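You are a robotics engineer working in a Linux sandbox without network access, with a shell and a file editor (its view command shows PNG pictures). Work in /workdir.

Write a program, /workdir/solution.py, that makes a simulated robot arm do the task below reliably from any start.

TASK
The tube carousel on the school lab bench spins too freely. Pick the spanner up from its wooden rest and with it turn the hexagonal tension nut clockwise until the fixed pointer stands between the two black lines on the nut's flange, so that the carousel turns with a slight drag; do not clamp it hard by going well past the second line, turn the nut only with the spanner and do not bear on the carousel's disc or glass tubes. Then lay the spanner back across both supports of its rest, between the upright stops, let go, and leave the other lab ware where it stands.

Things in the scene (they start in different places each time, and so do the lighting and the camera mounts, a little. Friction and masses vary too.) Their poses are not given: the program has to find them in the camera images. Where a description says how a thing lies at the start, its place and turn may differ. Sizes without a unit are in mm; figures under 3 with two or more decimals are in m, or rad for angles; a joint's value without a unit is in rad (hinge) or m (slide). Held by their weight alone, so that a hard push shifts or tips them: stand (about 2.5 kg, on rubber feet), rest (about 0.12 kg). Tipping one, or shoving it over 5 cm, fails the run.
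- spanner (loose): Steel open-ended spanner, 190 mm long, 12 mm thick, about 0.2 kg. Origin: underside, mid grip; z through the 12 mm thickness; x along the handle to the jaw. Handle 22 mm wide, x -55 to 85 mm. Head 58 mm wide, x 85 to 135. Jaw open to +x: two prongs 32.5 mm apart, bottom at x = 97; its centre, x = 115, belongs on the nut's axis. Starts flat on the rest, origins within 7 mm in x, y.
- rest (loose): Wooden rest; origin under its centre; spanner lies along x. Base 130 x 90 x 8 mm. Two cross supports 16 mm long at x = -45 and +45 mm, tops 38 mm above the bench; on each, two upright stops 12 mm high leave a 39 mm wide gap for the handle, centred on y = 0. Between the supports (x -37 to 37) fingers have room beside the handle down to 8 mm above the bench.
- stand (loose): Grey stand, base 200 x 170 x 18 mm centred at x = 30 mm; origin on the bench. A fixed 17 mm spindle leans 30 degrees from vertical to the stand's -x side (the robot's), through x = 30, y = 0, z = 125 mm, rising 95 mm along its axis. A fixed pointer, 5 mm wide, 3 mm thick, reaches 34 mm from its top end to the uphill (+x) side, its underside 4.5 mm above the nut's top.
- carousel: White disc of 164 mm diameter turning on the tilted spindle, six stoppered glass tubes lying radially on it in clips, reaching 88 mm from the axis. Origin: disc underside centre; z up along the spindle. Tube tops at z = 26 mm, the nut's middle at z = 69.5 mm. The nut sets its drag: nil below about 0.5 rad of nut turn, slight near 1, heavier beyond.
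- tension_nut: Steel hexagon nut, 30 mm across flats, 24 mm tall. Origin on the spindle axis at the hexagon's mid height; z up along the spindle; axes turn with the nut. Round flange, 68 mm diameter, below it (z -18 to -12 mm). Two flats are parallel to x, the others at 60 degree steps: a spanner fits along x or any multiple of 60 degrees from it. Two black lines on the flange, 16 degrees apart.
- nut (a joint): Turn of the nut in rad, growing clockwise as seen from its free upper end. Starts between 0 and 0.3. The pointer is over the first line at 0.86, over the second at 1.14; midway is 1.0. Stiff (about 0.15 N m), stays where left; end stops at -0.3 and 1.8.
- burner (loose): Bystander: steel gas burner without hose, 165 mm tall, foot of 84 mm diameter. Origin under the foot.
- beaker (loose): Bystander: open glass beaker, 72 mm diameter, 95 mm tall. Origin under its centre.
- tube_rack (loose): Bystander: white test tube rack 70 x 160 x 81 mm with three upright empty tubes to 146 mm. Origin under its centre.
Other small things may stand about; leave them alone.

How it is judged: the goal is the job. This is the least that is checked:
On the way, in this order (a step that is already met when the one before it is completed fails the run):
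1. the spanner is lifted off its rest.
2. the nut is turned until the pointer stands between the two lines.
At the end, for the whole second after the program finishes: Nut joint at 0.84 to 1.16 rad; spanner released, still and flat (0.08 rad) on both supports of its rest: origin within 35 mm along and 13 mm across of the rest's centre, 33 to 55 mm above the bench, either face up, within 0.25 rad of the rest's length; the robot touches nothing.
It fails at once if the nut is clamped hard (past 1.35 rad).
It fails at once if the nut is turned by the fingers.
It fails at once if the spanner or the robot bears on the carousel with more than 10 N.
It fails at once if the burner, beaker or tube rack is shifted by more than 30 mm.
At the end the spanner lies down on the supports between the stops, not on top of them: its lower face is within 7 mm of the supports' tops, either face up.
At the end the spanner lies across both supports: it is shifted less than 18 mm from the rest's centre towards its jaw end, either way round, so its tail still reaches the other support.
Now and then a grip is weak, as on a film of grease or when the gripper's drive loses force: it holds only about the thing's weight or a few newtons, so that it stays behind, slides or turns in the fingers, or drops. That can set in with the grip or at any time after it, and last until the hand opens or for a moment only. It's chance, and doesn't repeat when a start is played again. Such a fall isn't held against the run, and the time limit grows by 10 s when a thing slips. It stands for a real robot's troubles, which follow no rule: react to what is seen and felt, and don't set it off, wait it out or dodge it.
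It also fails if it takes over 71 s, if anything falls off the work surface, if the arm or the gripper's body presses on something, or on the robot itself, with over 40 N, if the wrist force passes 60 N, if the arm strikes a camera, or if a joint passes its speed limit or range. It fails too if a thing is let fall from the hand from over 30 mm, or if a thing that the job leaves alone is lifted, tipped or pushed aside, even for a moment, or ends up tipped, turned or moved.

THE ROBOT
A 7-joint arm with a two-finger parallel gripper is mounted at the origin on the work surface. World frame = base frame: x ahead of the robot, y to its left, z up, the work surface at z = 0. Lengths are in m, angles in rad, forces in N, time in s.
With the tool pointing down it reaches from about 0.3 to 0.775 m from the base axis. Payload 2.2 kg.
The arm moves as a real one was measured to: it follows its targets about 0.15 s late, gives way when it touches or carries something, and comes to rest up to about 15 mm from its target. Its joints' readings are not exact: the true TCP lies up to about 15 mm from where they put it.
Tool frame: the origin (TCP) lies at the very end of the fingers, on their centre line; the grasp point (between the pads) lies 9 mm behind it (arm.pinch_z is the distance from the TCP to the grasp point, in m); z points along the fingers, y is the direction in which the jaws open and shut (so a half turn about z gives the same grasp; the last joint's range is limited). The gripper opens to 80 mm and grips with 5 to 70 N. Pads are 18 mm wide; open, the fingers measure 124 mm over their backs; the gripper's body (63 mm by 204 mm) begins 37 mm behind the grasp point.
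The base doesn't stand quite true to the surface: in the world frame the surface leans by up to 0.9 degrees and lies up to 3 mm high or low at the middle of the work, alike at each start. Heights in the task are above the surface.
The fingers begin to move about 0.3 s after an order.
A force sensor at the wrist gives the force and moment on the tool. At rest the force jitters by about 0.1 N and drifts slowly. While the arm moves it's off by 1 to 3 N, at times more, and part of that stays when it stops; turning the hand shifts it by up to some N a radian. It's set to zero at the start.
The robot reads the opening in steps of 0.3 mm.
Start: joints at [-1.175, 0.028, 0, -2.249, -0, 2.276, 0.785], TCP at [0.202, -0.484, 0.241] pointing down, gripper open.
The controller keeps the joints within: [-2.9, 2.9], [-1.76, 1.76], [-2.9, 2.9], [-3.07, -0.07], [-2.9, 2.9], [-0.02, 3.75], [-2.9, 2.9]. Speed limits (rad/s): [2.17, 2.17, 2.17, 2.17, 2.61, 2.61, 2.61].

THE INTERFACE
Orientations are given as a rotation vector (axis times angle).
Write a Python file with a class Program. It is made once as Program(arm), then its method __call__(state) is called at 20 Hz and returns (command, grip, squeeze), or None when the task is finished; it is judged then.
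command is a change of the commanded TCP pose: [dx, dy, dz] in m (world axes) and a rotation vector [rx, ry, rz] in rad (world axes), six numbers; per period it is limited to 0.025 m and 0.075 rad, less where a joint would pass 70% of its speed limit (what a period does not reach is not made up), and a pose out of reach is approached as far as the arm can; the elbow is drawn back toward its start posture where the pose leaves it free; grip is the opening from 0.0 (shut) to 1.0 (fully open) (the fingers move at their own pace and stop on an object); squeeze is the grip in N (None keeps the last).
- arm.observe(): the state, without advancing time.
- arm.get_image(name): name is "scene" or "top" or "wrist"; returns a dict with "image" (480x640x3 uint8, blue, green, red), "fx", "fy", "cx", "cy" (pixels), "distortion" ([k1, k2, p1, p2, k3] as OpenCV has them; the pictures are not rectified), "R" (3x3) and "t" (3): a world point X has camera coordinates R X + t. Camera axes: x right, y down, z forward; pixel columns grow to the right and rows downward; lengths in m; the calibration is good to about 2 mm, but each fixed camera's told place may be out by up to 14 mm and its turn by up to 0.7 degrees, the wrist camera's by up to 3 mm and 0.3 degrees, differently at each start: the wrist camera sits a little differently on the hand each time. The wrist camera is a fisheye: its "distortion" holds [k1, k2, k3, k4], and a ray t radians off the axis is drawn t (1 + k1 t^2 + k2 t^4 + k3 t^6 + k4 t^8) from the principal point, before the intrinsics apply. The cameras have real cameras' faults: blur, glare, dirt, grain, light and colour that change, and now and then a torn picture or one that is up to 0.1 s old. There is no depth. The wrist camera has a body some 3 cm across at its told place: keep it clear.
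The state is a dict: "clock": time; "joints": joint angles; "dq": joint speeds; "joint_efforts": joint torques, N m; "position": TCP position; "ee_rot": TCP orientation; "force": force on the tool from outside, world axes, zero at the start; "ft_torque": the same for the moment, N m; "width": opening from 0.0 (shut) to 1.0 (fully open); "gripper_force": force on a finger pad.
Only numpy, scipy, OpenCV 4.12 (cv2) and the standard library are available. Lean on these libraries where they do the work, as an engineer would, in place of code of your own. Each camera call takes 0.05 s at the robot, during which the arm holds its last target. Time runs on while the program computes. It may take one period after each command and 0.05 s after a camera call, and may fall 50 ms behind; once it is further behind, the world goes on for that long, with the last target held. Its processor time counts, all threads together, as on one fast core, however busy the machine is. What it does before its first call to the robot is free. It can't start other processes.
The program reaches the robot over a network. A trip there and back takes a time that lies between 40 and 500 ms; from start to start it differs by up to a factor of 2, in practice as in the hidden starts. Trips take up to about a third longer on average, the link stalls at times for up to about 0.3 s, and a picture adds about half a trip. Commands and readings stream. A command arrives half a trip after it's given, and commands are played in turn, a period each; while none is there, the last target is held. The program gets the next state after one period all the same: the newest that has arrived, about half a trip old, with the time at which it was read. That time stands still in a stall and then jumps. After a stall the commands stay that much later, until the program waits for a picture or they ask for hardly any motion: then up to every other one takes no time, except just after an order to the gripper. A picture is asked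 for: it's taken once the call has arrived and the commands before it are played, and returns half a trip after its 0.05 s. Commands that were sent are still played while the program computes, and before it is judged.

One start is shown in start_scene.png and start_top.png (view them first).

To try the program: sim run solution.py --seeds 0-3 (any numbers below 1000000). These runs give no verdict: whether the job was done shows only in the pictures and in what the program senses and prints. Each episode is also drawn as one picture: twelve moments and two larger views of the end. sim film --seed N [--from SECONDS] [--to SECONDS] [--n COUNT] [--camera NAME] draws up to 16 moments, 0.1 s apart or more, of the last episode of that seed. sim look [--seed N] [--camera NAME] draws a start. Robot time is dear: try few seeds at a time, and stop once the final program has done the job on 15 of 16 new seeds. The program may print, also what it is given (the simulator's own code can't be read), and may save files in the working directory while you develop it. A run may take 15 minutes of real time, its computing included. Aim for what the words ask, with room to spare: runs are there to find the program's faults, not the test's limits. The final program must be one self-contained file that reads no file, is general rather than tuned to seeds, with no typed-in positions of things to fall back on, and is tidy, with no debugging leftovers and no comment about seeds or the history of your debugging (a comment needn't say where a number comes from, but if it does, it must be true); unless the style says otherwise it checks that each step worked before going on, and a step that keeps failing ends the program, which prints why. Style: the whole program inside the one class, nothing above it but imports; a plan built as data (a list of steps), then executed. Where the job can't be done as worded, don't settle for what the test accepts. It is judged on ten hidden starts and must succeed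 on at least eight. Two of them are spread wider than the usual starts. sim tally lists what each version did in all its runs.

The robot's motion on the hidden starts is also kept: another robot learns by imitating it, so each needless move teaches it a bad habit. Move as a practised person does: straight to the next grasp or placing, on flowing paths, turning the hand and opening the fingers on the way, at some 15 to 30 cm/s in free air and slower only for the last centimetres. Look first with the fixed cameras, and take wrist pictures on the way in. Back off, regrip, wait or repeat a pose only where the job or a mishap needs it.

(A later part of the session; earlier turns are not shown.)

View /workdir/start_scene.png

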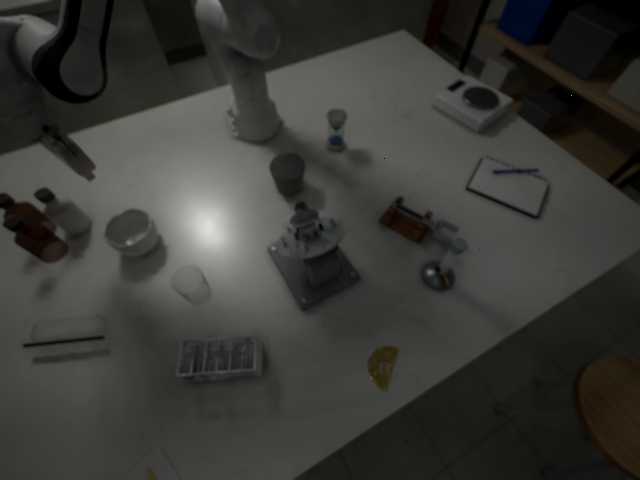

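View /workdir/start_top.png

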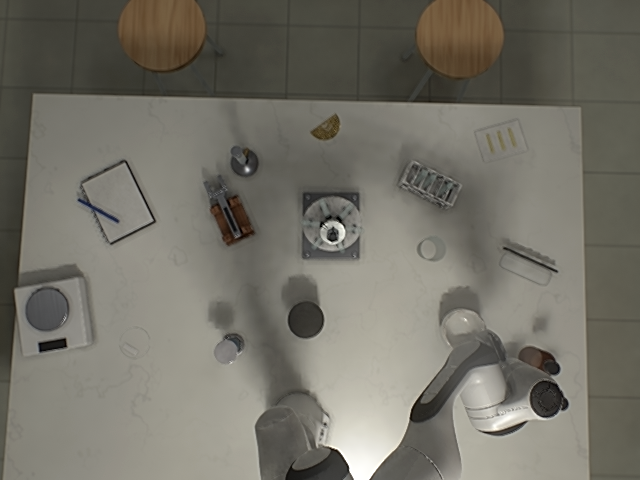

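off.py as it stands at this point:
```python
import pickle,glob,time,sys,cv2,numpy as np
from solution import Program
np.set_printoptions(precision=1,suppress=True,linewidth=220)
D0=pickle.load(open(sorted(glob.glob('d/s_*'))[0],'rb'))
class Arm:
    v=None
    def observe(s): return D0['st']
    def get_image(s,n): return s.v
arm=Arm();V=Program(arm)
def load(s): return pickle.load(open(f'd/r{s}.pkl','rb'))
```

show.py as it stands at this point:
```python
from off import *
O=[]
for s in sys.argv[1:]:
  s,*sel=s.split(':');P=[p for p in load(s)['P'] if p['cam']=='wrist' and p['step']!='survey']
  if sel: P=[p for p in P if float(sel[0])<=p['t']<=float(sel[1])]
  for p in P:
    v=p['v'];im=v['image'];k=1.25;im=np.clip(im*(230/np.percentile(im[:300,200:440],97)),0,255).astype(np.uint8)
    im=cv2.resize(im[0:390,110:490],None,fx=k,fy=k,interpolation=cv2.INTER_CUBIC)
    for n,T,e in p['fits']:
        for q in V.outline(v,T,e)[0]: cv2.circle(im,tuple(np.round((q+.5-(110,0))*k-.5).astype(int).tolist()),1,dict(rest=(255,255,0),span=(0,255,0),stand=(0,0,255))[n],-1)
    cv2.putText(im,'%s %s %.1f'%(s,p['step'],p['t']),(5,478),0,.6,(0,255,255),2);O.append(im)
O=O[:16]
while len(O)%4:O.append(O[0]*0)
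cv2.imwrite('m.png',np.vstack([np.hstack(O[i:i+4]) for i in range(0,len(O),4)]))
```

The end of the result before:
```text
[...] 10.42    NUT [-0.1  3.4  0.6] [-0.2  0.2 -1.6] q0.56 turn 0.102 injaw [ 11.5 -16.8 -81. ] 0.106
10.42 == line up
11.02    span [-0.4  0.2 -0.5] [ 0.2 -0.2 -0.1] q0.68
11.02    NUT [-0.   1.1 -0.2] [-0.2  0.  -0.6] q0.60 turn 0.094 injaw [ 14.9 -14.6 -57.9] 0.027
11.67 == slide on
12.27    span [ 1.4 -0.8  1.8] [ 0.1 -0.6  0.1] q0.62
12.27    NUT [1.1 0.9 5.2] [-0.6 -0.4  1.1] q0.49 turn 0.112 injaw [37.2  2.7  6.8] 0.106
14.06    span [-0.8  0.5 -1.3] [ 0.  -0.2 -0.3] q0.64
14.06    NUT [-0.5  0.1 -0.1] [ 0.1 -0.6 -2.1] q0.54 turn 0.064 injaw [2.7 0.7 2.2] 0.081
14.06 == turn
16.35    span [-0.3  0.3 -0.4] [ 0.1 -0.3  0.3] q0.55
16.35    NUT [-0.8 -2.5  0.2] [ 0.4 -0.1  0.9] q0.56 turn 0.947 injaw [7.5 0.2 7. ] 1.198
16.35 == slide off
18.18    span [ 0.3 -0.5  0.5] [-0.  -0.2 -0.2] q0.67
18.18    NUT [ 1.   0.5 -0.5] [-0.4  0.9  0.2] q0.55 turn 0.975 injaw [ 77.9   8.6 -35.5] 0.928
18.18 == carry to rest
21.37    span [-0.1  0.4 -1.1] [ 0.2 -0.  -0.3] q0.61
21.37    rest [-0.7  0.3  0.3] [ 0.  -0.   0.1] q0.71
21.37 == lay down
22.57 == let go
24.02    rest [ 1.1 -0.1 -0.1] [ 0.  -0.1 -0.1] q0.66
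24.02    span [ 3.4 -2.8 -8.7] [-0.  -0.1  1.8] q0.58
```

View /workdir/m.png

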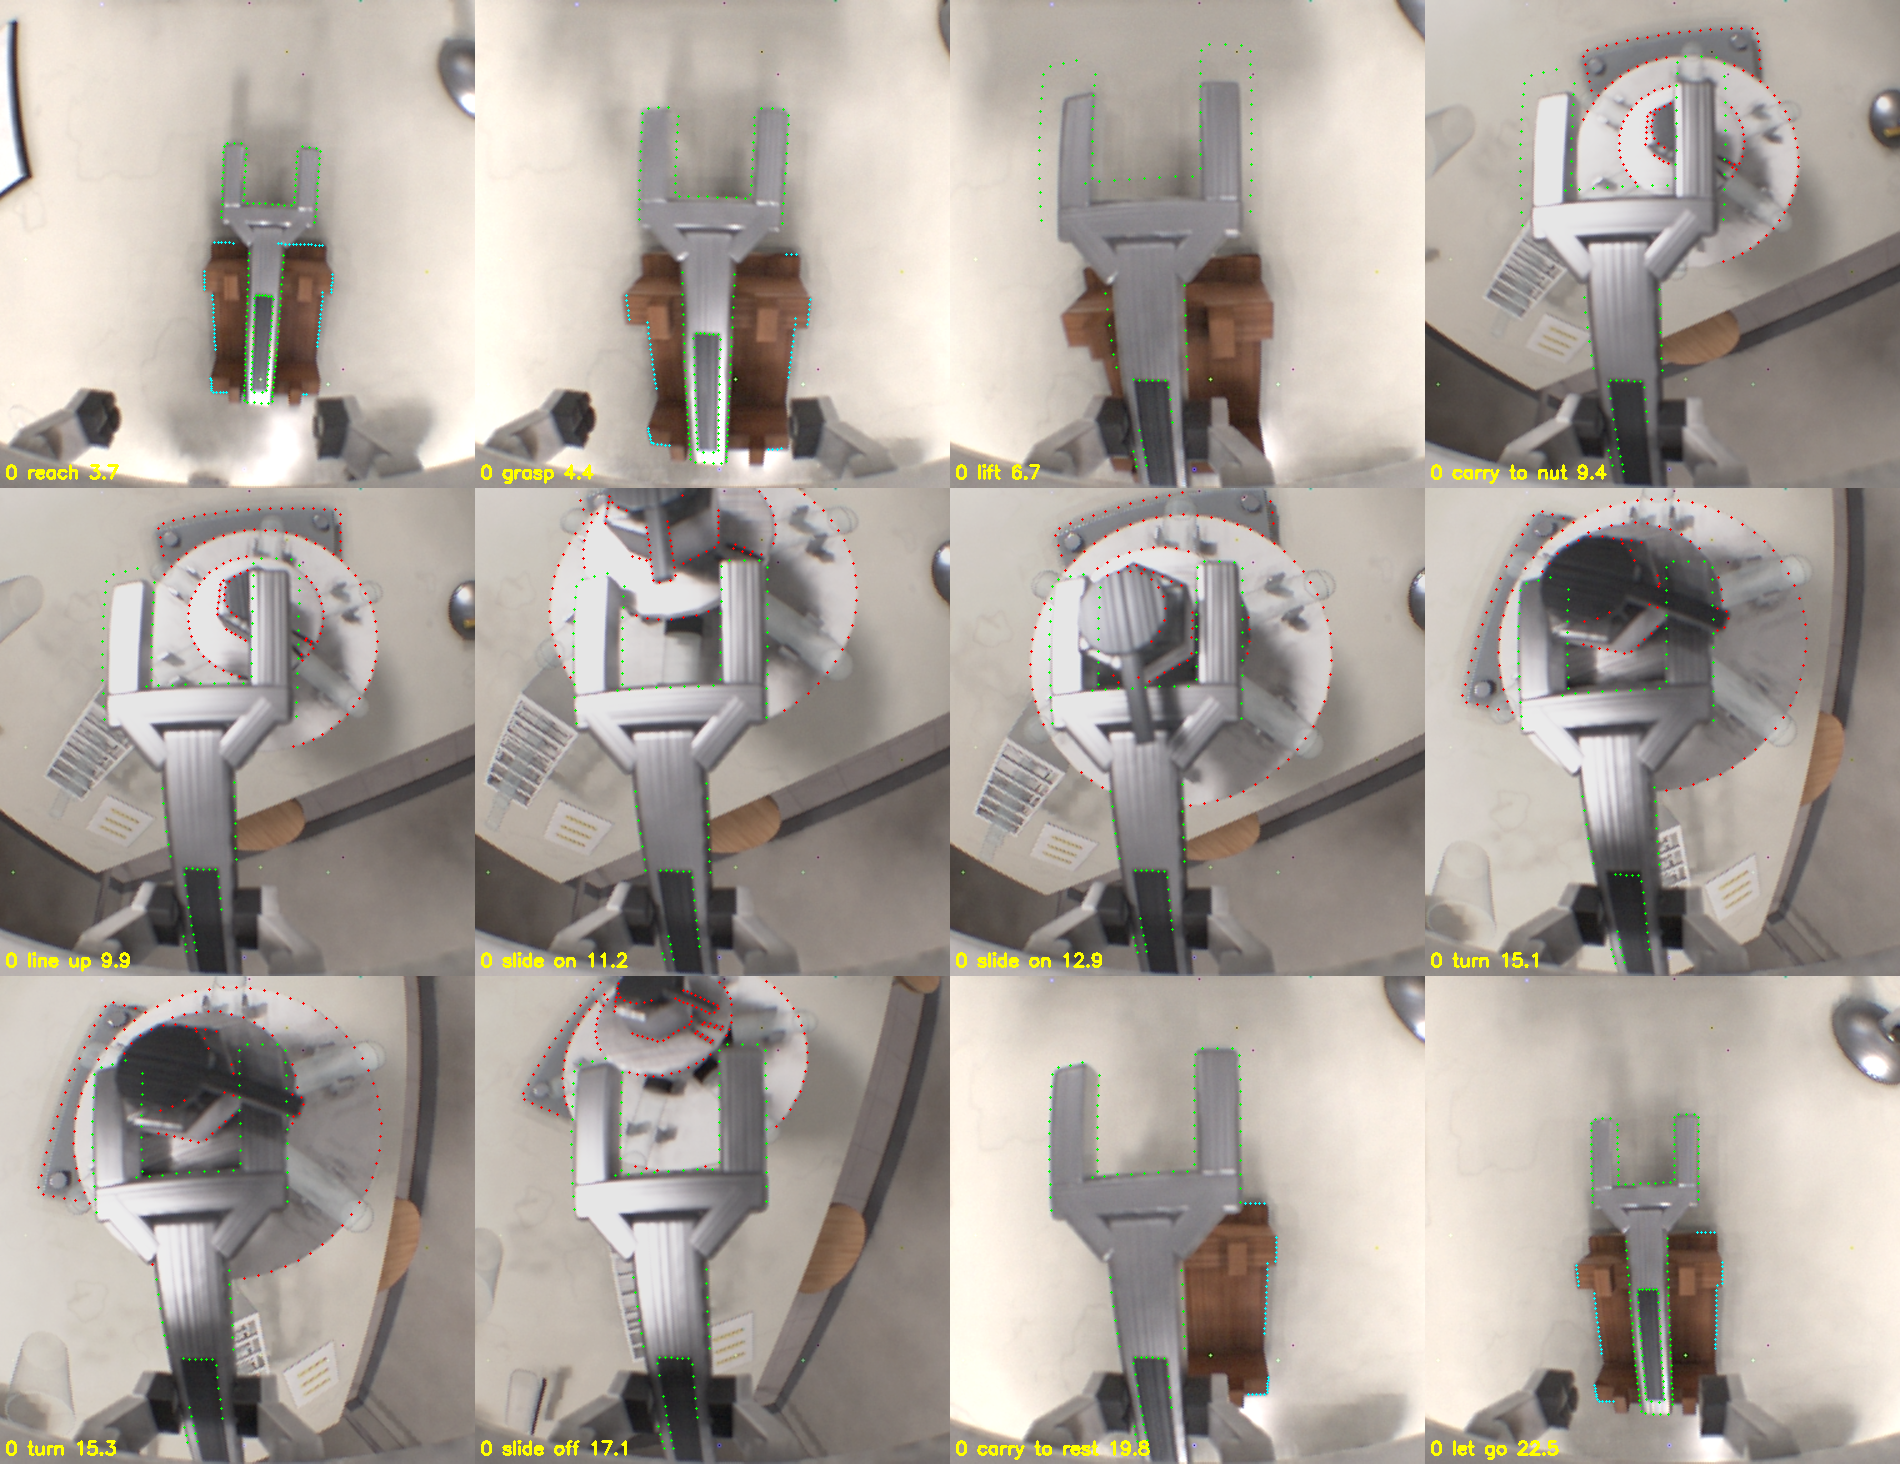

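```bash
cd /workdir; cat > tr.py <<'E'
from off import *
s,a,b,n=sys.argv[1],float(sys.argv[2]),float(sys.argv[3]),int(sys.argv[4])
for l in load(s)['L'][::n]:
    st=l['st']
    if a<=st['clock']<=b:
        R=V.pose(rotvec=st['ee_rot'])[:3,:3]
        print('%.2f %-9s'%(st['clock'],l['step'][:9]),'z%.0f'%(st['position'][2]*1000),'miss',R.T@l['miss'][:3]*1000,np.degrees(R.T@l['miss'][3:]),'trim',R.T@l['trim'][:3]*1000,'F',R.T@st['force'],'M',(R.T@st['ft_torque']*100).round().astype(int),'g%.1f/%.0f'%(st['width']*80,st['gripper_force']),*((l['j'][0]*1000,'%.2f'%l['j'][1]) if l['j'] and abs(l['j'][0]).max()<.15 else ()))
E
python3 tr.py 1 3 23 3; python3 tr.py 0 4.4 7.5 2; python3 show.py 1
```

View /workdir/m.png

```text
3.02 reach     z300 miss [13.7 -2.4 17.1] [-0.2 -0.6 -1.8] trim [  0.2 -10.7  -0.7] F [ 0.4  0.2 -0.4] M [ 5 -3 -2] g80.1/0
3.18 reach     z274 miss [12.5  1.1 21.2] [-0.3 -0.3 -1.2] trim [  1.9 -10.7   0.3] F [ 0.3 -0.7 -0.5] M [ 7  0 -2] g80.1/0
3.33 reach     z240 miss [10.   5.4 21.3] [-0.2  0.  -0.2] trim [  3.2 -10.3   1.3] F [ 0.1 -1.5  0.1] M [ 8  2 -3] g80.1/0
3.48 reach     z197 miss [ 7.1  9.5 12.3] [-0.3  0.6  0.8] trim [ 4.3 -9.5  2.5] F [ 0.8 -1.3  0.9] M [ 8  1 -1] g80.1/0
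3.78 grasp     z140 miss [ 2.6  9.6 -4.9] [-0.7  1.3  1.3] trim [ 5.1 -8.   2.6] F [ 0.6 -0.7  1.4] M [-2  3 -2] g80.1/0
3.93 grasp     z137 miss [ 1.3 12.7  1.7] [-0.8  1.2  1.4] trim [ 5.4 -6.   2.2] F [-0.1 -1.4 -0.3] M [ 9  4 -2] g80.1/0
4.08 grasp     z131 miss [ 0.8 10.8 12.3] [-0.2  0.9  1.3] trim [ 5.6 -4.   3.8] F [ 0.2 -0.9 -1.2] M [5 3 1] g80.1/0
4.23 grasp     z110 miss [0.4 5.  9.7] [-0.1  0.9  1. ] trim [ 5.6 -2.9  5.7] F [ 0.7 -0.   0.1] M [0 4 0] g80.1/0
4.54 grasp     z72 miss [-0.2 -2.  -8.4] [-0.5  0.8  0.5] trim [ 5.6 -3.   4.9] F [0.4 0.  0.9] M [-5  0  0] g80.1/0
4.69 grasp     z72 miss [-1.9  0.5 -2.2] [-0.5  0.6  0.5] trim [ 5.2 -3.1  3.5] F [ 0.7 -0.3 -0.4] M [3 3 1] g80.1/0
4.83 grasp     z69 miss [-1.3  1.5  5.7] [-0.2  0.4  0.4] trim [ 4.8 -2.8  4.4] F [ 0.3 -0.6 -1. ] M [ 1  0 -2] g80.1/0
4.99 grasp     z54 miss [0.9 1.8 4.9] [-0.   0.4  0.4] trim [ 4.8 -2.3  6. ] F [-0.1 -0.4 -0.8] M [ 3  0 -1] g80.1/0
5.13 grasp     z39 miss [ 2.7  1.  -4.7] [-0.1  0.4  0.3] trim [ 5.7 -1.8  5.5] F [ 0.2 -0.5  0.6] M [ 0 -3 -1] g80.1/0
5.28 grasp     z33 miss [ 0.6  0.6 -8.7] [-0.1  0.2  0.2] trim [ 6.3 -1.5  1.9] F [ 0.  -0.4  0.8] M [ 2 -1  1] g80.1/0
5.43 grasp     z34 miss [-2.8  0.8 -6.6] [ 0.  -0.1  0.2] trim [ 5.6 -1.2 -1.4] F [ 0.3 -0.4  0.2] M [1 0 0] g80.1/0
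5.59 grasp     z35 miss [-5.   0.9 -5.1] [ 0.1 -0.4  0.3] trim [ 3.5 -0.7 -4. ] F [ 0.3 -0.7  0.2] M [ 3 -1 -2] g70.9/0
5.73 grasp     z37 miss [-6.1  0.9 -3.2] [ 0.2 -0.6  0.3] trim [ 1.1 -0.4 -5.6] F [-0.  -0.8  0.1] M [ 3 -1 -1] g56.9/0
5.88 grasp     z40 miss [-7.2  1.4 -0.8] [ 0.2 -0.9  0. ] trim [-2.   0.2 -6.3] F [ 0.3 -0.6  0. ] M [ 4 -2  0] g42.0/0
6.03 grasp     z41 miss [-5.2  1.5  0.3] [ 0.1 -0.8 -0.4] trim [-4.7  0.9 -6.3] F [ 0.2 -0.3 -0.4] M [ 5 -2  2] g27.0/0
6.19 lift      z41 miss [-1.8 -0.7  1.4] [ 0.1 -0.6 -0.8] trim [-6.1  1.1 -5.9] F [ 0.8 -0.9  0.6] M [ 4 11 -2] g21.6/59
6.34 lift      z41 miss [ 0.5 -1.4 -3.4] [ 0.1 -0.4 -1.1] trim [-6.2  0.8 -6.1] F [ 0.1 -0.4  1.4] M [-4  3 -1] g21.6/12
6.49 lift      z46 miss [ -0.1  -1.4 -12.4] [-0.1 -0.7 -1.2] trim [-6.1  0.6 -7.8] F [-0.  -0.2  3.5] M [  3 -11  -2] g21.3/60
6.78 carry to  z88 miss [-5.1 -1.2 -1.2] [ 0.1 -1.1 -1. ] trim [-6.7  0.4 -9.4] F [ 0.  -0.9  0.9] M [ 2 -1 -1] g21.3/60
6.94 carry to  z99 miss [ 0.1 -1.4 -2.3] [ 0.4 -0.9 -1. ] trim [-7.   0.2 -9.2] F [-0.8 -0.8  2.4] M [  2 -19  -1] g21.3/60
7.09 carry to  z111 miss [  1.8   0.2 -18.6] [ 0.2 -0.5 -1.6] trim [ -6.9   0.1 -10.1] F [-0.6 -0.9  4.5] M [  5 -16  -1] g21.3/60
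7.23 carry to  z147 miss [  0.8   5.1 -19.9] [ 0.2 -0.2 -2.8] trim [ -6.7   0.1 -11.3] F [-0.2 -0.9  4.6] M [ 16 -13   1] g21.3/60
7.39 carry to  z201 miss [ 0.2  4.8 -4.6] [ 0.5 -0.  -4.1] trim [ -6.3   0.1 -12. ] F [-0.4 -0.6  1.5] M [ 16 -15   1] g21.3/60
7.54 carry to  z243 miss [2.9 0.9 5.1] [ 0.8  0.3 -5.2] trim [ -5.6  -0.3 -12.2] F [-1.1 -1.1  0.3] M [ 15 -27  -1] g21.3/60
7.68 carry to  z269 miss [ 5.  -2.4  8.7] [ 0.9  0.6 -5.2] trim [ -4.7  -1.  -12. ] F [-0.6  1.6  0.5] M [  1 -32  -5] g21.3/60 [  -0.2 -134.  -100.5] 1.37
7.84 carry to  z285 miss [ 8.2 -0.8  6.5] [ 0.4  1.9 -5.1] trim [ -3.6  -1.8 -11.6] F [-0.3 -2.   0.8] M [ 17 -42  -3] g21.3/60 [ -21.2 -113.9 -117. ] 1.22
7.98 carry to  z295 miss [8.3 3.5 6.8] [-0.2  2.5 -4.9] trim [ -2.3  -2.1 -11.3] F [ 0.1 -1.1  0.9] M [ 22 -43  -2] g21.3/60 [ -37.2  -96.4 -127.6] 1.09
8.13 carry to  z303 miss [ 7.5  6.5 10.3] [-0.6  2.3 -4.5] trim [ -0.9  -1.8 -10.6] F [ 0.3 -0.7  1.7] M [ 25 -52  -2] g21.3/60 [ -49.4  -75.8 -136.8] 0.94
8.29 carry to  z305 miss [ 5.6  8.6 11.7] [-0.9  1.9 -3.8] trim [ 0.4 -1.1 -9.6] F [-0.1 -1.8  0.7] M [ 31 -58  -2] g21.3/60 [ -56.1  -55.1 -140. ] 0.81
8.44 carry to  z304 miss [ 2.5 10.1 11.3] [-1.2  1.6 -3.3] trim [ 1.3 -0.  -8.4] F [-0.2 -1.2  2. ] M [ 38 -62  -3] g21.3/60 [ -57.5  -37.5 -138.8] 0.69
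8.59 carry to  z300 miss [-0.9 10.4 11.4] [-1.3  1.4 -3.1] trim [ 1.6  1.2 -7.2] F [ 0.4 -1.8  2.2] M [ 46 -64  -2] g21.3/60 [ -53.8  -21.5 -135.8] 0.57
8.73 carry to  z293 miss [-3.5  9.  12.1] [-1.   1.3 -2.9] trim [ 1.5  2.4 -5.9] F [-0.2 -0.5  2.2] M [ 53 -67  -3] g21.3/60 [ -44.8   -7.1 -131.3] 0.47
8.88 carry to  z283 miss [-4.3  6.1 13.4] [-0.3  1.7 -2.8] trim [ 0.9  3.3 -4.6] F [-0.8 -1.   1.4] M [ 61 -68  -2] g21.3/60 [ -27.5    5.1 -123.2] 0.36
9.04 carry to  z263 miss [-3.   3.7 14.8] [-0.2  1.8 -1.7] trim [ 0.3  3.9 -3. ] F [-0.6 -0.4  1.6] M [ 67 -66  -3] g21.3/60 [  -5.3    7.6 -108.4] 0.25
9.18 carry to  z239 miss [4.  5.  8.8] [-0.5  1.2  0.1] trim [ 0.3  4.5 -1.3] F [-0.8 -0.5  1.9] M [ 70 -81  -4] g21.3/60 [ 12.3   1.8 -90.3] 0.18
9.50 line up   z206 miss [ 3.3  6.1 -4. ] [-1.4 -0.4  2.3] trim [ 1.6  6.8 -2. ] F [-0.2 -1.4  2.9] M [ 80 -70  -5] g21.3/60 [ 19.5  -6.4 -56.6] 0.11
9.65 line up   z208 miss [-0.7  1.8  2.7] [-1.1 -0.6  3.7] trim [ 1.9  7.6 -1.9] F [-0.  -0.6  1.4] M [ 72 -70  -5] g21.3/60 [ 18.3  -3.2 -57.9] 0.12
9.79 line up   z203 miss [-3.4  0.6  6.8] [-1.1 -1.4  4.7] trim [ 1.4  7.7 -0.4] F [ 0.  -0.3  0.5] M [ 74 -70  -3] g21.3/60 [ 18.9  -3.2 -55.2] 0.15
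10.09 line up   z182 miss [ 0.4  4.4 -1.8] [-1.1 -1.4  2.3] trim [ 1.9  9.3 -0. ] F [-0.4 -1.1  2.6] M [ 75 -86  -3] g21.3/60 [ 27.8  -3.5 -40. ] 0.23
10.24 line up   z183 miss [-1.9  7.6  0.8] [-0.7 -1.2  1.4] trim [ 1.7 11.  -0.1] F [-0.3 -1.9  1.8] M [ 84 -85  -4] g21.3/60 [ 27.4   0.3 -39.8] 0.25
10.39 line up   z189 miss [-5.9  3.1  8. ] [ 0.2 -1.1 -0.6] trim [ 0.6 12.4  1.6] F [ 0.  -1.3  1.2] M [ 76 -78  -1] g21.3/60 [ 25.7  13.  -41.1] 0.25
10.53 line up   z189 miss [-6.3 -4.7  9.5] [ 0.6 -0.8 -2. ] trim [-1.3 11.8  4. ] F [-0.5 -0.8  1.3] M [ 71 -78  -2] g21.3/60 [ 27.5  22.9 -35.3] 0.23
10.68 line up   z178 miss [-3.6 -9.1  3.8] [ 0.2 -0.6 -3.4] trim [-2.7  9.9  5.4] F [-0.7 -0.9  1.2] M [ 74 -77  -2] g21.3/60 [ 31.8  24.9 -21.6] 0.19
10.82 line up   z170 miss [ -2.1 -10.7   0.2] [ 0.1 -0.8 -3.7] trim [-3.7  7.4  5.5] F [ 1.8  0.  -2.2] M [58  2 19] g21.3/60 [ 34.2  21.8 -11.3] 0.15
10.99 slide on  z160 miss [ 1.6 -6.9 -2.8] [-0.  -0.6 -2.4] trim [-4.1  4.2  5.2] F [-0.6 -0.9  1.5] M [ 85 -73  -3] g21.3/60 [37.3 11.2 -1.6] 0.07
11.13 slide on  z152 miss [ 2.3 -1.  -9.2] [-0.1 -0.4 -0.8] trim [-3.3  3.1  2.3] F [ 0.2 -1.7  2.7] M [ 92 -64  -3] g21.3/60 [37.4  2.5  6.8] 0.03
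11.28 slide on  z152 miss [ 2.8 -0.3 -9. ] [ 0.  -0.3 -0. ] trim [-2.3  2.9 -1.9] F [ 0.2 -1.2  2.1] M [ 90 -63  -4] g21.3/60 [37.7  0.6  7.5] 0.01
11.43 slide on  z153 miss [ 4.2 -0.3 -7.5] [ 0.2 -0.2  0.3] trim [-0.6  2.8 -5.5] F [-0.2 -1.7  2.1] M [ 91 -64  -3] g21.3/60 [39.1  0.2  6.4] 0.00
11.73 slide on  z161 miss [ 3.5 -4.4 -1.3] [ 0.5 -0.1  0.9] trim [ 1.8  1.3 -7.9] F [-0.1 -1.   1.7] M [ 90 -60  -4] g21.3/60 [41.2  2.3 -2.9] -0.02
11.89 slide on  z162 miss [ 2.6 -5.1  0.1] [ 0.5 -0.2  1. ] trim [ 3.1 -0.8 -7.9] F [ 0.2 -0.7  1.5] M [ 84 -62  -3] g21.3/60 [40.   1.5 -4.2] -0.02
12.04 slide on  z159 miss [ 1.3 -3.3 -0.1] [ 0.2 -0.3  0.9] trim [ 3.8 -2.6 -7.9] F [ 0.  -0.7  2. ] M [ 88 -62  -4] g21.3/60 [37.9 -3.4 -3.9] -0.02
12.19 slide on  z156 miss [ 0.2 -0.5 -0.4] [-0.1 -0.3  0.9] trim [ 4.  -3.2 -8. ] F [ 0.6 -1.3  1.5] M [ 89 -61  -4] g21.3/60 [36.  -9.6 -3.3] -0.01
12.33 slide on  z154 miss [ 1.3  1.  -0.1] [-0.1  0.1  1.2] trim [ 4.2 -3.  -8.2] F [-1.8  0.2  1.9] M [ 65 -91  13] g21.3/60 [ 36.3 -14.2  -3. ] -0.01
12.48 slide on  z153 miss [2.8 2.5 0.3] [-0.2  0.4  1.6] trim [ 5.1 -2.2 -8.1] F [-2.   0.2  1.5] M [  55 -108   20] g21.3/60 [ 37.  -18.1  -3. ] 0.00
12.63 slide on  z152 miss [3.3 2.5 0.5] [-0.1  0.6  1.6] trim [ 6.4 -1.2 -8. ] F [-2.9  0.8  1.4] M [  49 -126   22] g21.3/60 [ 37.1 -18.9  -2.7] 0.02
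12.79 slide on  z151 miss [3.4 2.1 0.6] [-0.1  0.7  1.3] trim [ 7.9 -0.4 -7.7] F [-4.2 -0.5  1.2] M [  68 -145   13] g21.3/60 [ 37.  -18.4  -2.5] 0.04
12.93 slide on  z150 miss [3.5 2.4 0.5] [-0.2  0.6  1.1] trim [ 9.2  0.3 -7.5] F [-4.8 -1.   1.2] M [  89 -161    2] g21.3/60 [ 36.9 -17.8  -2.3] 0.06
13.09 slide on  z149 miss [3.1 2.5 0.5] [-0.3  0.5  0.9] trim [10.6  1.2 -7.3] F [-5.  -1.7  1.6] M [  93 -176    0] g21.3/60 [ 36.5 -16.5  -2.2] 0.08
13.24 slide on  z149 miss [2.1 1.3 0.3] [-0.2  0.4  0.6] trim [11.7  1.7 -7.2] F [-5.6 -1.3  1.7] M [  91 -184    3] g21.3/60 [ 35.5 -13.6  -2. ] 0.11
13.38 slide on  z150 miss [ 1.1 -0.1  0.2] [-0.1  0.3  0.3] trim [12.3  1.6 -7.1] F [-5.8 -1.5  1.9] M [  84 -191    5] g21.3/60 [ 34.2 -10.4  -1.8] 0.13
13.54 slide on  z150 miss [ 0.4 -1.1  0.1] [-0.   0.2  0.1] trim [12.6  1.  -7. ] F [-5.9 -1.3  1.6] M [  82 -194    6] g21.3/60 [32.7 -7.2 -1.7] 0.15
13.69 slide on  z151 miss [ 0.3 -1.4  0.1] [ 0.   0.1 -0.1] trim [12.7  0.2 -7. ] F [-6.4 -1.1  1.9] M [  79 -200    7] g21.3/60 [31.4 -4.8 -1.6] 0.17
13.82 slide on  z150 miss [ 1.6 -0.3 -0. ] [-0.   0.1 -0. ] trim [13.1 -0.3 -7. ] F [-7.4 -1.9  2. ] M [  96 -219   -2] g21.3/60 [30.8 -3.9 -1.4] 0.19
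13.98 slide on  z152 miss [-2.5 -0.3 -0.2] [-0.  -0.4 -0.1] trim [13.4 -0.5 -6.9] F [ 0.1 -1.1  1.7] M [ 77 -76  -3] g21.3/60 [23.7 -1.8 -1.4] 0.21
14.14 slide on  z156 miss [-10.2  -0.4   0.3] [-0.2 -1.  -0. ] trim [ 9.7 -1.  -6.8] F [ 0.4 -1.6  2. ] M [ 86 -78 -10] g21.3/60 [12.  -0.3 -2.2] 0.22
14.29 slide on  z157 miss [-7.8  0.6  1.5] [-0.2 -1.  -0.2] trim [ 5.9 -0.9 -6.3] F [-0.1 -1.7  1.8] M [ 86 -84  -8] g21.3/60 [10.1 -0.3 -3.2] 0.23
14.44 slide on  z157 miss [-3.4  0.9  1.4] [-0.1 -0.9 -0.4] trim [ 3.9 -0.6 -5.7] F [-0.6 -2.3  1.7] M [ 91 -84 -11] g21.3/60 [10.  -0.2 -2.9] 0.24
14.59 turn      z156 miss [-1.   1.   0.7] [-0.  -0.8 -0.5] trim [ 3.2 -0.2 -5.3] F [-0.7 -2.4  1.7] M [ 99 -89 -15] g21.3/60 [ 6.8 -0.5 -0.5] 0.21
14.90 turn      z156 miss [-2.4  1.2 -1.6] [ 0.1 -1.1  0.1] trim [ 2.1  0.4 -6. ] F [-0.2 -2.8  1.4] M [110 -73 -19] g21.3/60 [ 5.6 -0.3  0.3] 0.21
15.03 turn      z156 miss [-2.   1.  -1.5] [ 0.1 -0.9  1.3] trim [ 1.7  0.5 -6.2] F [ 0.3 -3.   1.5] M [120 -60 -26] g21.3/60 [ 5.9 -0.1  0.2] 0.22
15.20 turn      z154 miss [-0.6  1.4 -2.2] [-0.2 -0.4  3.1] trim [ 1.5  0.6 -6.6] F [-0.4 -3.   1.6] M [104 -64 -24] g21.3/60 [ 7.2 -0.3  0.9] 0.28
15.35 turn      z150 miss [ 1.2  2.5 -2.9] [-0.5  0.1  3.4] trim [ 1.6  0.8 -7. ] F [-0.4 -2.6  1. ] M [110 -74 -29] g21.3/60 [ 8.7 -1.   1.7] 0.36
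15.50 turn      z147 miss [ 2.6  3.4 -3. ] [-0.6  0.3  3.5] trim [ 2.   1.  -7.4] F [-1.3 -3.6  1.3] M [ 110 -100  -40] g21.3/60 [ 9.8 -1.5  1.8] 0.46
15.64 turn      z145 miss [ 3.3  3.7 -2.8] [-0.6  0.5  5. ] trim [ 2.3  1.1 -7.6] F [-2.3 -4.5  1.2] M [ 115 -115  -55] g21.3/60 [10.1 -1.5  1.6] 0.54
15.80 turn      z143 miss [ 3.1  4.2 -2.8] [-0.5  0.6  4.5] trim [ 2.9  1.5 -8. ] F [-2.6 -4.7  1.8] M [ 123 -126  -60] g21.3/60 [10.  -1.6  1.6] 0.64
15.95 turn      z141 miss [ 3.2  4.5 -3. ] [-0.6  0.6  4.4] trim [ 3.5  1.9 -8.4] F [-3.1 -4.8  0.8] M [ 128 -138  -68] g21.3/60 [ 9.8 -1.7  1.7] 0.73
16.10 turn      z140 miss [ 3.1  4.8 -3. ] [-0.6  0.7  4.3] trim [ 4.1  2.1 -8.8] F [-4.9 -6.   0.9] M [ 131 -158  -75] g21.3/60 [ 9.6 -1.9  1.8] 0.83
16.24 turn      z139 miss [ 3.  5. -3.] [-0.6  0.7  4.1] trim [ 4.6  2.3 -9.2] F [-3.9 -7.   1.6] M [ 132 -167  -78] g21.3/60 [ 9.5 -2.1  1.6] 0.92
16.40 turn      z139 miss [ 2.7  5.2 -3. ] [-0.6  0.8  3.3] trim [ 5.3  2.6 -9.7] F [-4.9 -6.8  1.1] M [ 129 -186  -81] g21.3/60 [ 9.3 -2.4  1.6] 1.03
16.54 turn      z140 miss [ 2.2  5.2 -2.8] [-0.5  0.8  1.5] trim [  6.1   3.4 -10.3] F [-5.9 -6.5  1.6] M [ 125 -195  -79] g21.3/60 [ 9.3 -2.7  1.2] 1.11
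16.87 slide off z141 miss [ 1.2  4.  -1.6] [-0.4  0.7 -1.4] trim [  7.3   5.4 -11.4] F [-4.9 -8.1  3.3] M [ 153 -199 -100] g21.3/60 [12.8 -0.  -2.3] 1.19
17.02 slide off z141 miss [ 1.2  3.4 -1.5] [-0.4  0.6 -2.2] trim [  7.6   6.4 -11.9] F [-5.  -8.2  3.2] M [ 154 -200 -102] g21.3/60 [12.8  0.  -2.3] 1.20
17.17 slide off z141 miss [ 1.6  2.2 -0.4] [-0.2  0.6 -4.8] trim [  7.8   7.  -12. ] F [-4.5 -8.3  3.8] M [ 150 -203  -90] g21.3/60 [12.7 -0.1 -2.7] 1.19
17.32 slide off z144 miss [ 0.  -0.3  4.3] [ 0.5  0.3 -6. ] trim [  7.6   7.7 -11.4] F [-2.9 -6.5  4.9] M [ 127 -164  -73] g21.3/60 [10.9  0.1 -6.4] 1.13
17.48 slide off z149 miss [-3.1 -2.4  9.2] [ 1.2 -0.  -4.7] trim [ 6.6  7.8 -9.1] F [-1.1 -4.8  3.7] M [  99 -139  -55] g21.3/60 [  8.5   0.3 -10.7] 1.06
17.62 slide off z148 miss [-10.4  -3.3   9.9] [ 1.3 -0.2 -3.2] trim [ 4.   7.2 -6.3] F [ 1.2 -3.8  1.8] M [ 72 -71 -32] g21.3/60 [  9.1   0.2 -11. ] 1.01
17.77 slide off z144 miss [-10.6  -4.1   8.6] [ 1.2 -0.1 -2.2] trim [ 0.2  6.  -3.2] F [ 0.4 -4.   1. ] M [ 78 -76 -35] g21.3/60 [15.1  0.4 -9.4] 0.99
17.93 slide off z136 miss [-7.6 -4.5  4.7] [ 0.9 -0.1 -1.6] trim [-2.7  4.6 -1.2] F [ 0.8 -2.4  1.8] M [ 48 -85 -19] g21.3/60 [25.2  0.3 -5.9] 0.98
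18.07 slide off z127 miss [ 0.3 -5.1 -7.5] [ 0.6 -0.1 -1.5] trim [-3.3  3.6 -1.9] F [-0.1 -0.8  2.4] M [  11 -109    1] g21.3/60 [37.9  1.4 -2.5] 0.97
18.22 slide off z126 miss [  8.6  -9.5 -18.9] [ 1.1 -0.  -1.5] trim [-1.9  2.  -5.3] F [-1.4 -0.3  2.5] M [  12 -121   -1] g21.3/60 [47.4  7.1 -6.1] 0.97
18.38 slide off z141 miss [  6.5 -14.  -20.6] [ 2.4 -0.4 -1.3] trim [-0.1 -0.6 -9.6] F [-1.   0.3  2.2] M [   8 -114    1] g21.3/60 [ 44.5  13.8 -22.2] 0.97
18.70 carry to  z186 miss [ 0.7 -6.6  2.3] [ 2.6 -1.1  0.5] trim [  0.4  -2.5 -10.7] F [-0.4  0.1 -0. ] M [  15 -105    0] g21.3/60 [ 30.3   8.3 -68.4] 0.95
18.84 carry to  z191 miss [ 8.3 -2.3 -4.8] [ 2.1 -1.1  1. ] trim [  0.8  -2.9 -10.8] F [-2.  -1.8  2.6] M [  30 -125   -1] g21.3/60 [ 29.8   3.5 -73.8] 0.95
18.99 carry to  z211 miss [ 14.4  -8.1 -11.5] [ 1.4 -1.7  2.1] trim [  1.8  -3.4 -11.7] F [-3.  -0.8  3.3] M [   9 -130    0] g21.3/60 [ 17.9   3.9 -87.9] 0.95
19.15 carry to  z252 miss [  1.7 -12.9   0.4] [ 0.8 -2.7  2.8] trim [  2.1  -4.6 -12.1] F [-2.   1.6  2. ] M [ -3 -98   0] g21.3/60 [ -12.5   -2.5 -116.2] 0.99
19.30 carry to  z283 miss [-8.4 -7.3 11. ] [ 0.2 -3.1  3.1] trim [  0.7  -5.6 -11.4] F [-0.4  0.2  1.2] M [  5 -88   1] g21.3/60 [ -32.5  -24.  -136. ] 1.04
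19.44 carry to  z295 miss [-7.2 -2.1 13.4] [-0.3 -2.8  3.3] trim [ -1.   -5.9 -10.2] F [-0.2  0.1  1. ] M [  3 -89   0] g21.3/60 [ -33.7  -48.4 -141.8] 1.11
19.59 carry to  z298 miss [-5.   0.1 13.2] [-0.7 -2.6  3.3] trim [-2.5 -5.7 -9. ] F [-0.9  0.1  1.4] M [ -2 -79   0] g21.3/60 [ -27.3  -72.9 -139.6] 1.18
19.75 carry to  z295 miss [-4.   1.4 14.3] [-1.  -2.3  3.3] trim [-3.9 -5.2 -7.6] F [-0.7  0.8  0.9] M [ -8 -62   0] g21.3/60 [ -14.6  -99.2 -131. ] 1.28
19.89 carry to  z287 miss [-1.9  2.1 18.9] [-1.  -2.2  3.3] trim [-5.  -4.7 -6.3] F [ 0.4 -0.9  1.3] M [ -8 -48  -2] g21.3/60 [   4.2 -122.8 -117.5] 1.37
20.04 carry to  z270 miss [ 3.   3.9 25.9] [-0.6 -1.9  2.9] trim [-5.7 -3.9 -4.8] F [-0.7 -1.5  0.7] M [ -4 -38  -2] g21.3/60 [  31.3 -145.3  -96. ] 1.47
20.20 carry to  z237 miss [10.3  5.8 26.9] [-0.1 -0.8  1.9] trim [-5.9 -3.  -3. ] F [ 0.3 -3.   0.6] M [ 12 -22  -1] g21.3/60
20.35 carry to  z197 miss [17.7  3.1 20.3] [0.4 1.  0.7] trim [-5.4 -2.3 -1.4] F [ 0.4 -0.9  2. ] M [  6 -16   1] g21.3/60
20.50 carry to  z156 miss [18.7  1.  10.9] [ 0.4  1.6 -0.2] trim [-4.1 -2.  -0.3] F [ 0.3 -1.4  3. ] M [ 6 -9  1] g21.3/60
20.64 carry to  z123 miss [16.2 -1.3  1.8] [ 0.1  2.  -0.8] trim [-2.3 -2.   0.3] F [-0.4 -0.8  2.9] M [ 3 -3  0] g21.3/60
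20.94 lay down  z89 miss [ 9.  -1.3 -7.9] [-0.2  2.  -1. ] trim [ 0.4 -2.4 -1.3] F [ 0.3 -0.4  3.3] M [ 1  1 -1] g21.3/60
21.10 lay down  z89 miss [ 7.  -0.6 -0.1] [-0.1  1.7 -1. ] trim [ 3.1 -2.6 -2.5] F [ 0.5 -0.5  1.7] M [ 1  2 -1] g21.3/60
21.25 lay down  z85 miss [ 5.7 -1.5  6.3] [ 0.1  1.2 -0.9] trim [ 5.2 -3.  -1. ] F [ 0.  -0.2  2. ] M [-1 -2  0] g21.3/60
21.40 lay down  z75 miss [ 4.4 -1.3  6.8] [ 0.1  0.9 -0.7] trim [ 6.7 -3.4  1.2] F [-0.2  0.1  1.6] M [ 1 -4 -2] g21.3/60
21.56 lay down  z61 miss [ 2.6 -0.4  4.1] [ 0.1  0.7 -0.5] trim [ 7.8 -3.6  2.9] F [-0.1 -0.1  2. ] M [ 3 -4 -3] g21.3/60
21.70 lay down  z48 miss [1.  0.4 0.5] [ 0.1  0.6 -0.3] trim [ 8.2 -3.6  3.5] F [ 0.4 -0.4  1.7] M [ 4 -4  0] g21.3/60
21.86 let go    z41 miss [-1.1  1.6  0.3] [ 0.1  0.2 -0.2] trim [ 8.1 -3.1  3.1] F [-1.  -0.5 -2.2] M [  1 -23  -3] g21.3/60
22.01 let go    z41 miss [-1.8  1.8  0.5] [ 0.4 -0.  -0. ] trim [ 7.4 -2.3  3.3] F [-4.2  0.5 -8.1] M [ -8 -92   1] g21.3/60
22.16 let go    z41 miss [-2.4  1.9  0.7] [ 0.5 -0.2  0.1] trim [ 6.4 -1.4  3.6] F [-4.7 -0.3 -9.5] M [  12 -109    1] g21.3/60
22.31 let go    z40 miss [-3.2  0.3 -0.6] [ 0.7 -0.4 -0. ] trim [ 5.1 -0.9  3.6] F [ 0.5 -0.3  0. ] M [ 3 -1 -2] g30.5/0
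22.45 let go    z38 miss [-3.5 -1.2 -2.5] [ 0.6 -0.4 -0.4] trim [ 3.6 -1.3  2.8] F [ 0.3 -0.3  0. ] M [ 4 -2 -3] g44.5/0
22.60 let go    z38 miss [-3.2 -0.5 -7. ] [ 0.5 -0.3 -0.9] trim [ 2.7 -1.6  1.6] F [ 0.2 -0.7 -0.3] M [ 2 -3  0] g49.3/0
22.75 let go    z40 miss [ -4.    1.3 -20.2] [ 0.1 -0.4 -1.1] trim [ 2.2 -1.5 -0.6] F [ 0.1 -0.3  1.3] M [  4 -10   1] g49.6/0
22.90 let go    z59 miss [-11.8   2.6 -23.2] [-0.6 -1.8 -1.1] trim [ 0.9 -1.2 -4.1] F [ 0.7 -0.2  0.8] M [ 0 -8 -1] g49.6/0
4.66 grasp     z74 miss [-3.7  4.8 -9.4] [-0.7  1.2  1.9] trim [ 6.2 -4.6  6.5] F [-1.   0.9  1.6] M [-5 -6  0] g80.1/0
4.77 grasp     z71 miss [-4.4  5.3 -8.4] [-0.7  0.9  1.8] trim [ 5.3 -3.6  4.7] F [-1.1  0.6 -0.1] M [-3 -3  0] g80.1/0
4.87 grasp     z71 miss [-4.7  5.5 -1.6] [-0.6  0.7  1.7] trim [ 4.5 -2.6  4.2] F [-0.5  0.  -0.4] M [ 2  1 -3] g80.1/0
4.97 grasp     z68 miss [-3.8  4.1  4.3] [-0.4  0.5  1.5] trim [ 3.8 -1.9  4.7] F [-0.3  0.2 -0.9] M [ 1  1 -1] g80.1/0
5.07 grasp     z61 miss [-2.   2.8  5.7] [-0.2  0.5  1.2] trim [ 3.4 -1.4  5.6] F [-0.6  0.6  0.2] M [ 0 -2 -1] g80.1/0
5.17 grasp     z51 miss [-0.3  2.   1.6] [-0.2  0.6  1. ] trim [ 3.2 -0.9  6.2] F [-1.3  1.   0.7] M [ 0 -2 -1] g80.1/0
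5.27 grasp     z41 miss [ 0.9  1.4 -5.4] [-0.2  0.5  0.8] trim [ 3.4 -0.5  5.2] F [-0.6  0.9  0.7] M [ 1 -2  0] g80.1/0
5.37 grasp     z35 miss [ 1.3  0.8 -9.4] [-0.2  0.4  0.7] trim [ 3.7 -0.3  2.7] F [-0.9  0.1  0.7] M [ 2 -3  0] g80.1/0
5.47 grasp     z35 miss [ 0.4  0.4 -9.1] [-0.1  0.1  0.7] trim [ 4.  -0.1 -0.1] F [-0.7  0.1  0.1] M [ 2 -1 -2] g80.1/0
5.56 grasp     z35 miss [-0.7  0.2 -8.3] [ 0.1 -0.1  0.7] trim [ 3.8 -0.1 -2.4] F [-0.6  0.1 -0.1] M [ 2 -3 -2] g80.1/0
5.66 grasp     z36 miss [-2.1 -0.1 -7.1] [ 0.2 -0.3  0.7] trim [ 3.3 -0.1 -4.6] F [-0.5  0.   0.1] M [ 2 -2 -1] g77.3/0
5.77 grasp     z39 miss [-3.6 -0.4 -4.6] [ 0.3 -0.5  0.7] trim [ 2.3 -0.2 -6.3] F [-0.6  0.4  0.1] M [ 2 -6 -2] g67.7/0
5.87 grasp     z41 miss [-5.  -0.3 -1.9] [ 0.3 -0.8  0.5] trim [ 0.9 -0.3 -7.1] F [-0.6  0.5 -0.1] M [ 3 -4 -1] g57.9/0
5.97 grasp     z44 miss [-6.2  0.2  0.4] [ 0.3 -1.   0.3] trim [-0.8 -0.3 -7.1] F [-0.3  0.3 -0.5] M [ 3 -5 -1] g48.0/0
6.07 grasp     z45 miss [-6.7  0.8  1.8] [ 0.2 -1.1 -0. ] trim [-2.8 -0.1 -6.7] F [-0.4 -0.2 -0.2] M [ 2 -3 -2] g37.8/0
6.17 grasp     z45 miss [-5.8  1.1  2.1] [ 0.1 -1.1 -0.3] trim [-4.7  0.2 -6. ] F [-0.7  0.1 -0.2] M [ 3 -4 -1] g28.0/0
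6.27 lift      z45 miss [-4.2  0.5  3.5] [ 0.1 -0.9 -0.6] trim [-6.1  0.6 -5.5] F [ 0.5 -0.   0.3] M [ 5 25 -2] g21.3/60
6.36 lift      z45 miss [-3.4  0.   2.9] [ 0.1 -0.9 -0.8] trim [-6.9  0.7 -4.7] F [ 1.1 -0.3 -0.3] M [10 33 -1] g21.3/60
6.47 lift      z45 miss [-2.5 -0.4 -1.4] [ 0.  -0.8 -1. ] trim [-7.4  0.7 -4.7] F [-0.1 -0.6  0.2] M [18  7  2] g21.6/45
6.56 lift      z45 miss [-1.3 -0.9 -9.1] [ 0.  -0.7 -1.2] trim [-7.5  0.6 -5.4] F [-0.6  0.3  1.9] M [ 5  9 -2] g21.6/22
6.67 lift      z51 miss [ -1.4  -1.2 -16.6] [-0.1 -0.9 -1.4] trim [-7.7  0.5 -7.4] F [-0.1  0.   2.9] M [ 9 -3 -1] g21.6/21
6.94 carry to  z91 miss [-3.1 -2.2 -2.4] [ 0.3 -0.8 -1.4] trim [-8.1  0.2 -8.6] F [ 0.  -0.   0.7] M [ 2 -5 -2] g21.3/60
7.04 carry to  z99 miss [ 0.1 -2.  -0.4] [ 0.4 -0.7 -1.4] trim [-8.2  0.1 -8.6] F [-0.7  0.2  1.2] M [ 3 -8 -1] g21.3/60
7.14 carry to  z101 miss [  2.7  -1.3 -11.4] [ 0.3 -0.5 -1.6] trim [-8.1 -0.  -9. ] F [-1.2 -0.3  3.4] M [  3 -20  -1] g21.3/60
7.24 carry to  z110 miss [  3.1   0.8 -22.5] [-0.  -0.6 -2.5] trim [-8.  -0.1 -9.8] F [-1.  -0.5  5.7] M [  7 -16   1] g21.3/60
7.34 carry to  z131 miss [  1.8   3.9 -24.7] [-0.3 -0.8 -3.8] trim [ -7.9  -0.  -10.8] F [ 0.2 -0.1  4.7] M [ 17 -13   1] g21.3/60
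7.44 carry to  z162 miss [ -0.5   5.5 -16.5] [-0.5 -1.  -5.1] trim [ -7.9  -0.  -11.5] F [-0.7 -2.7  3.6] M [18 -5  0] g21.3/60
```

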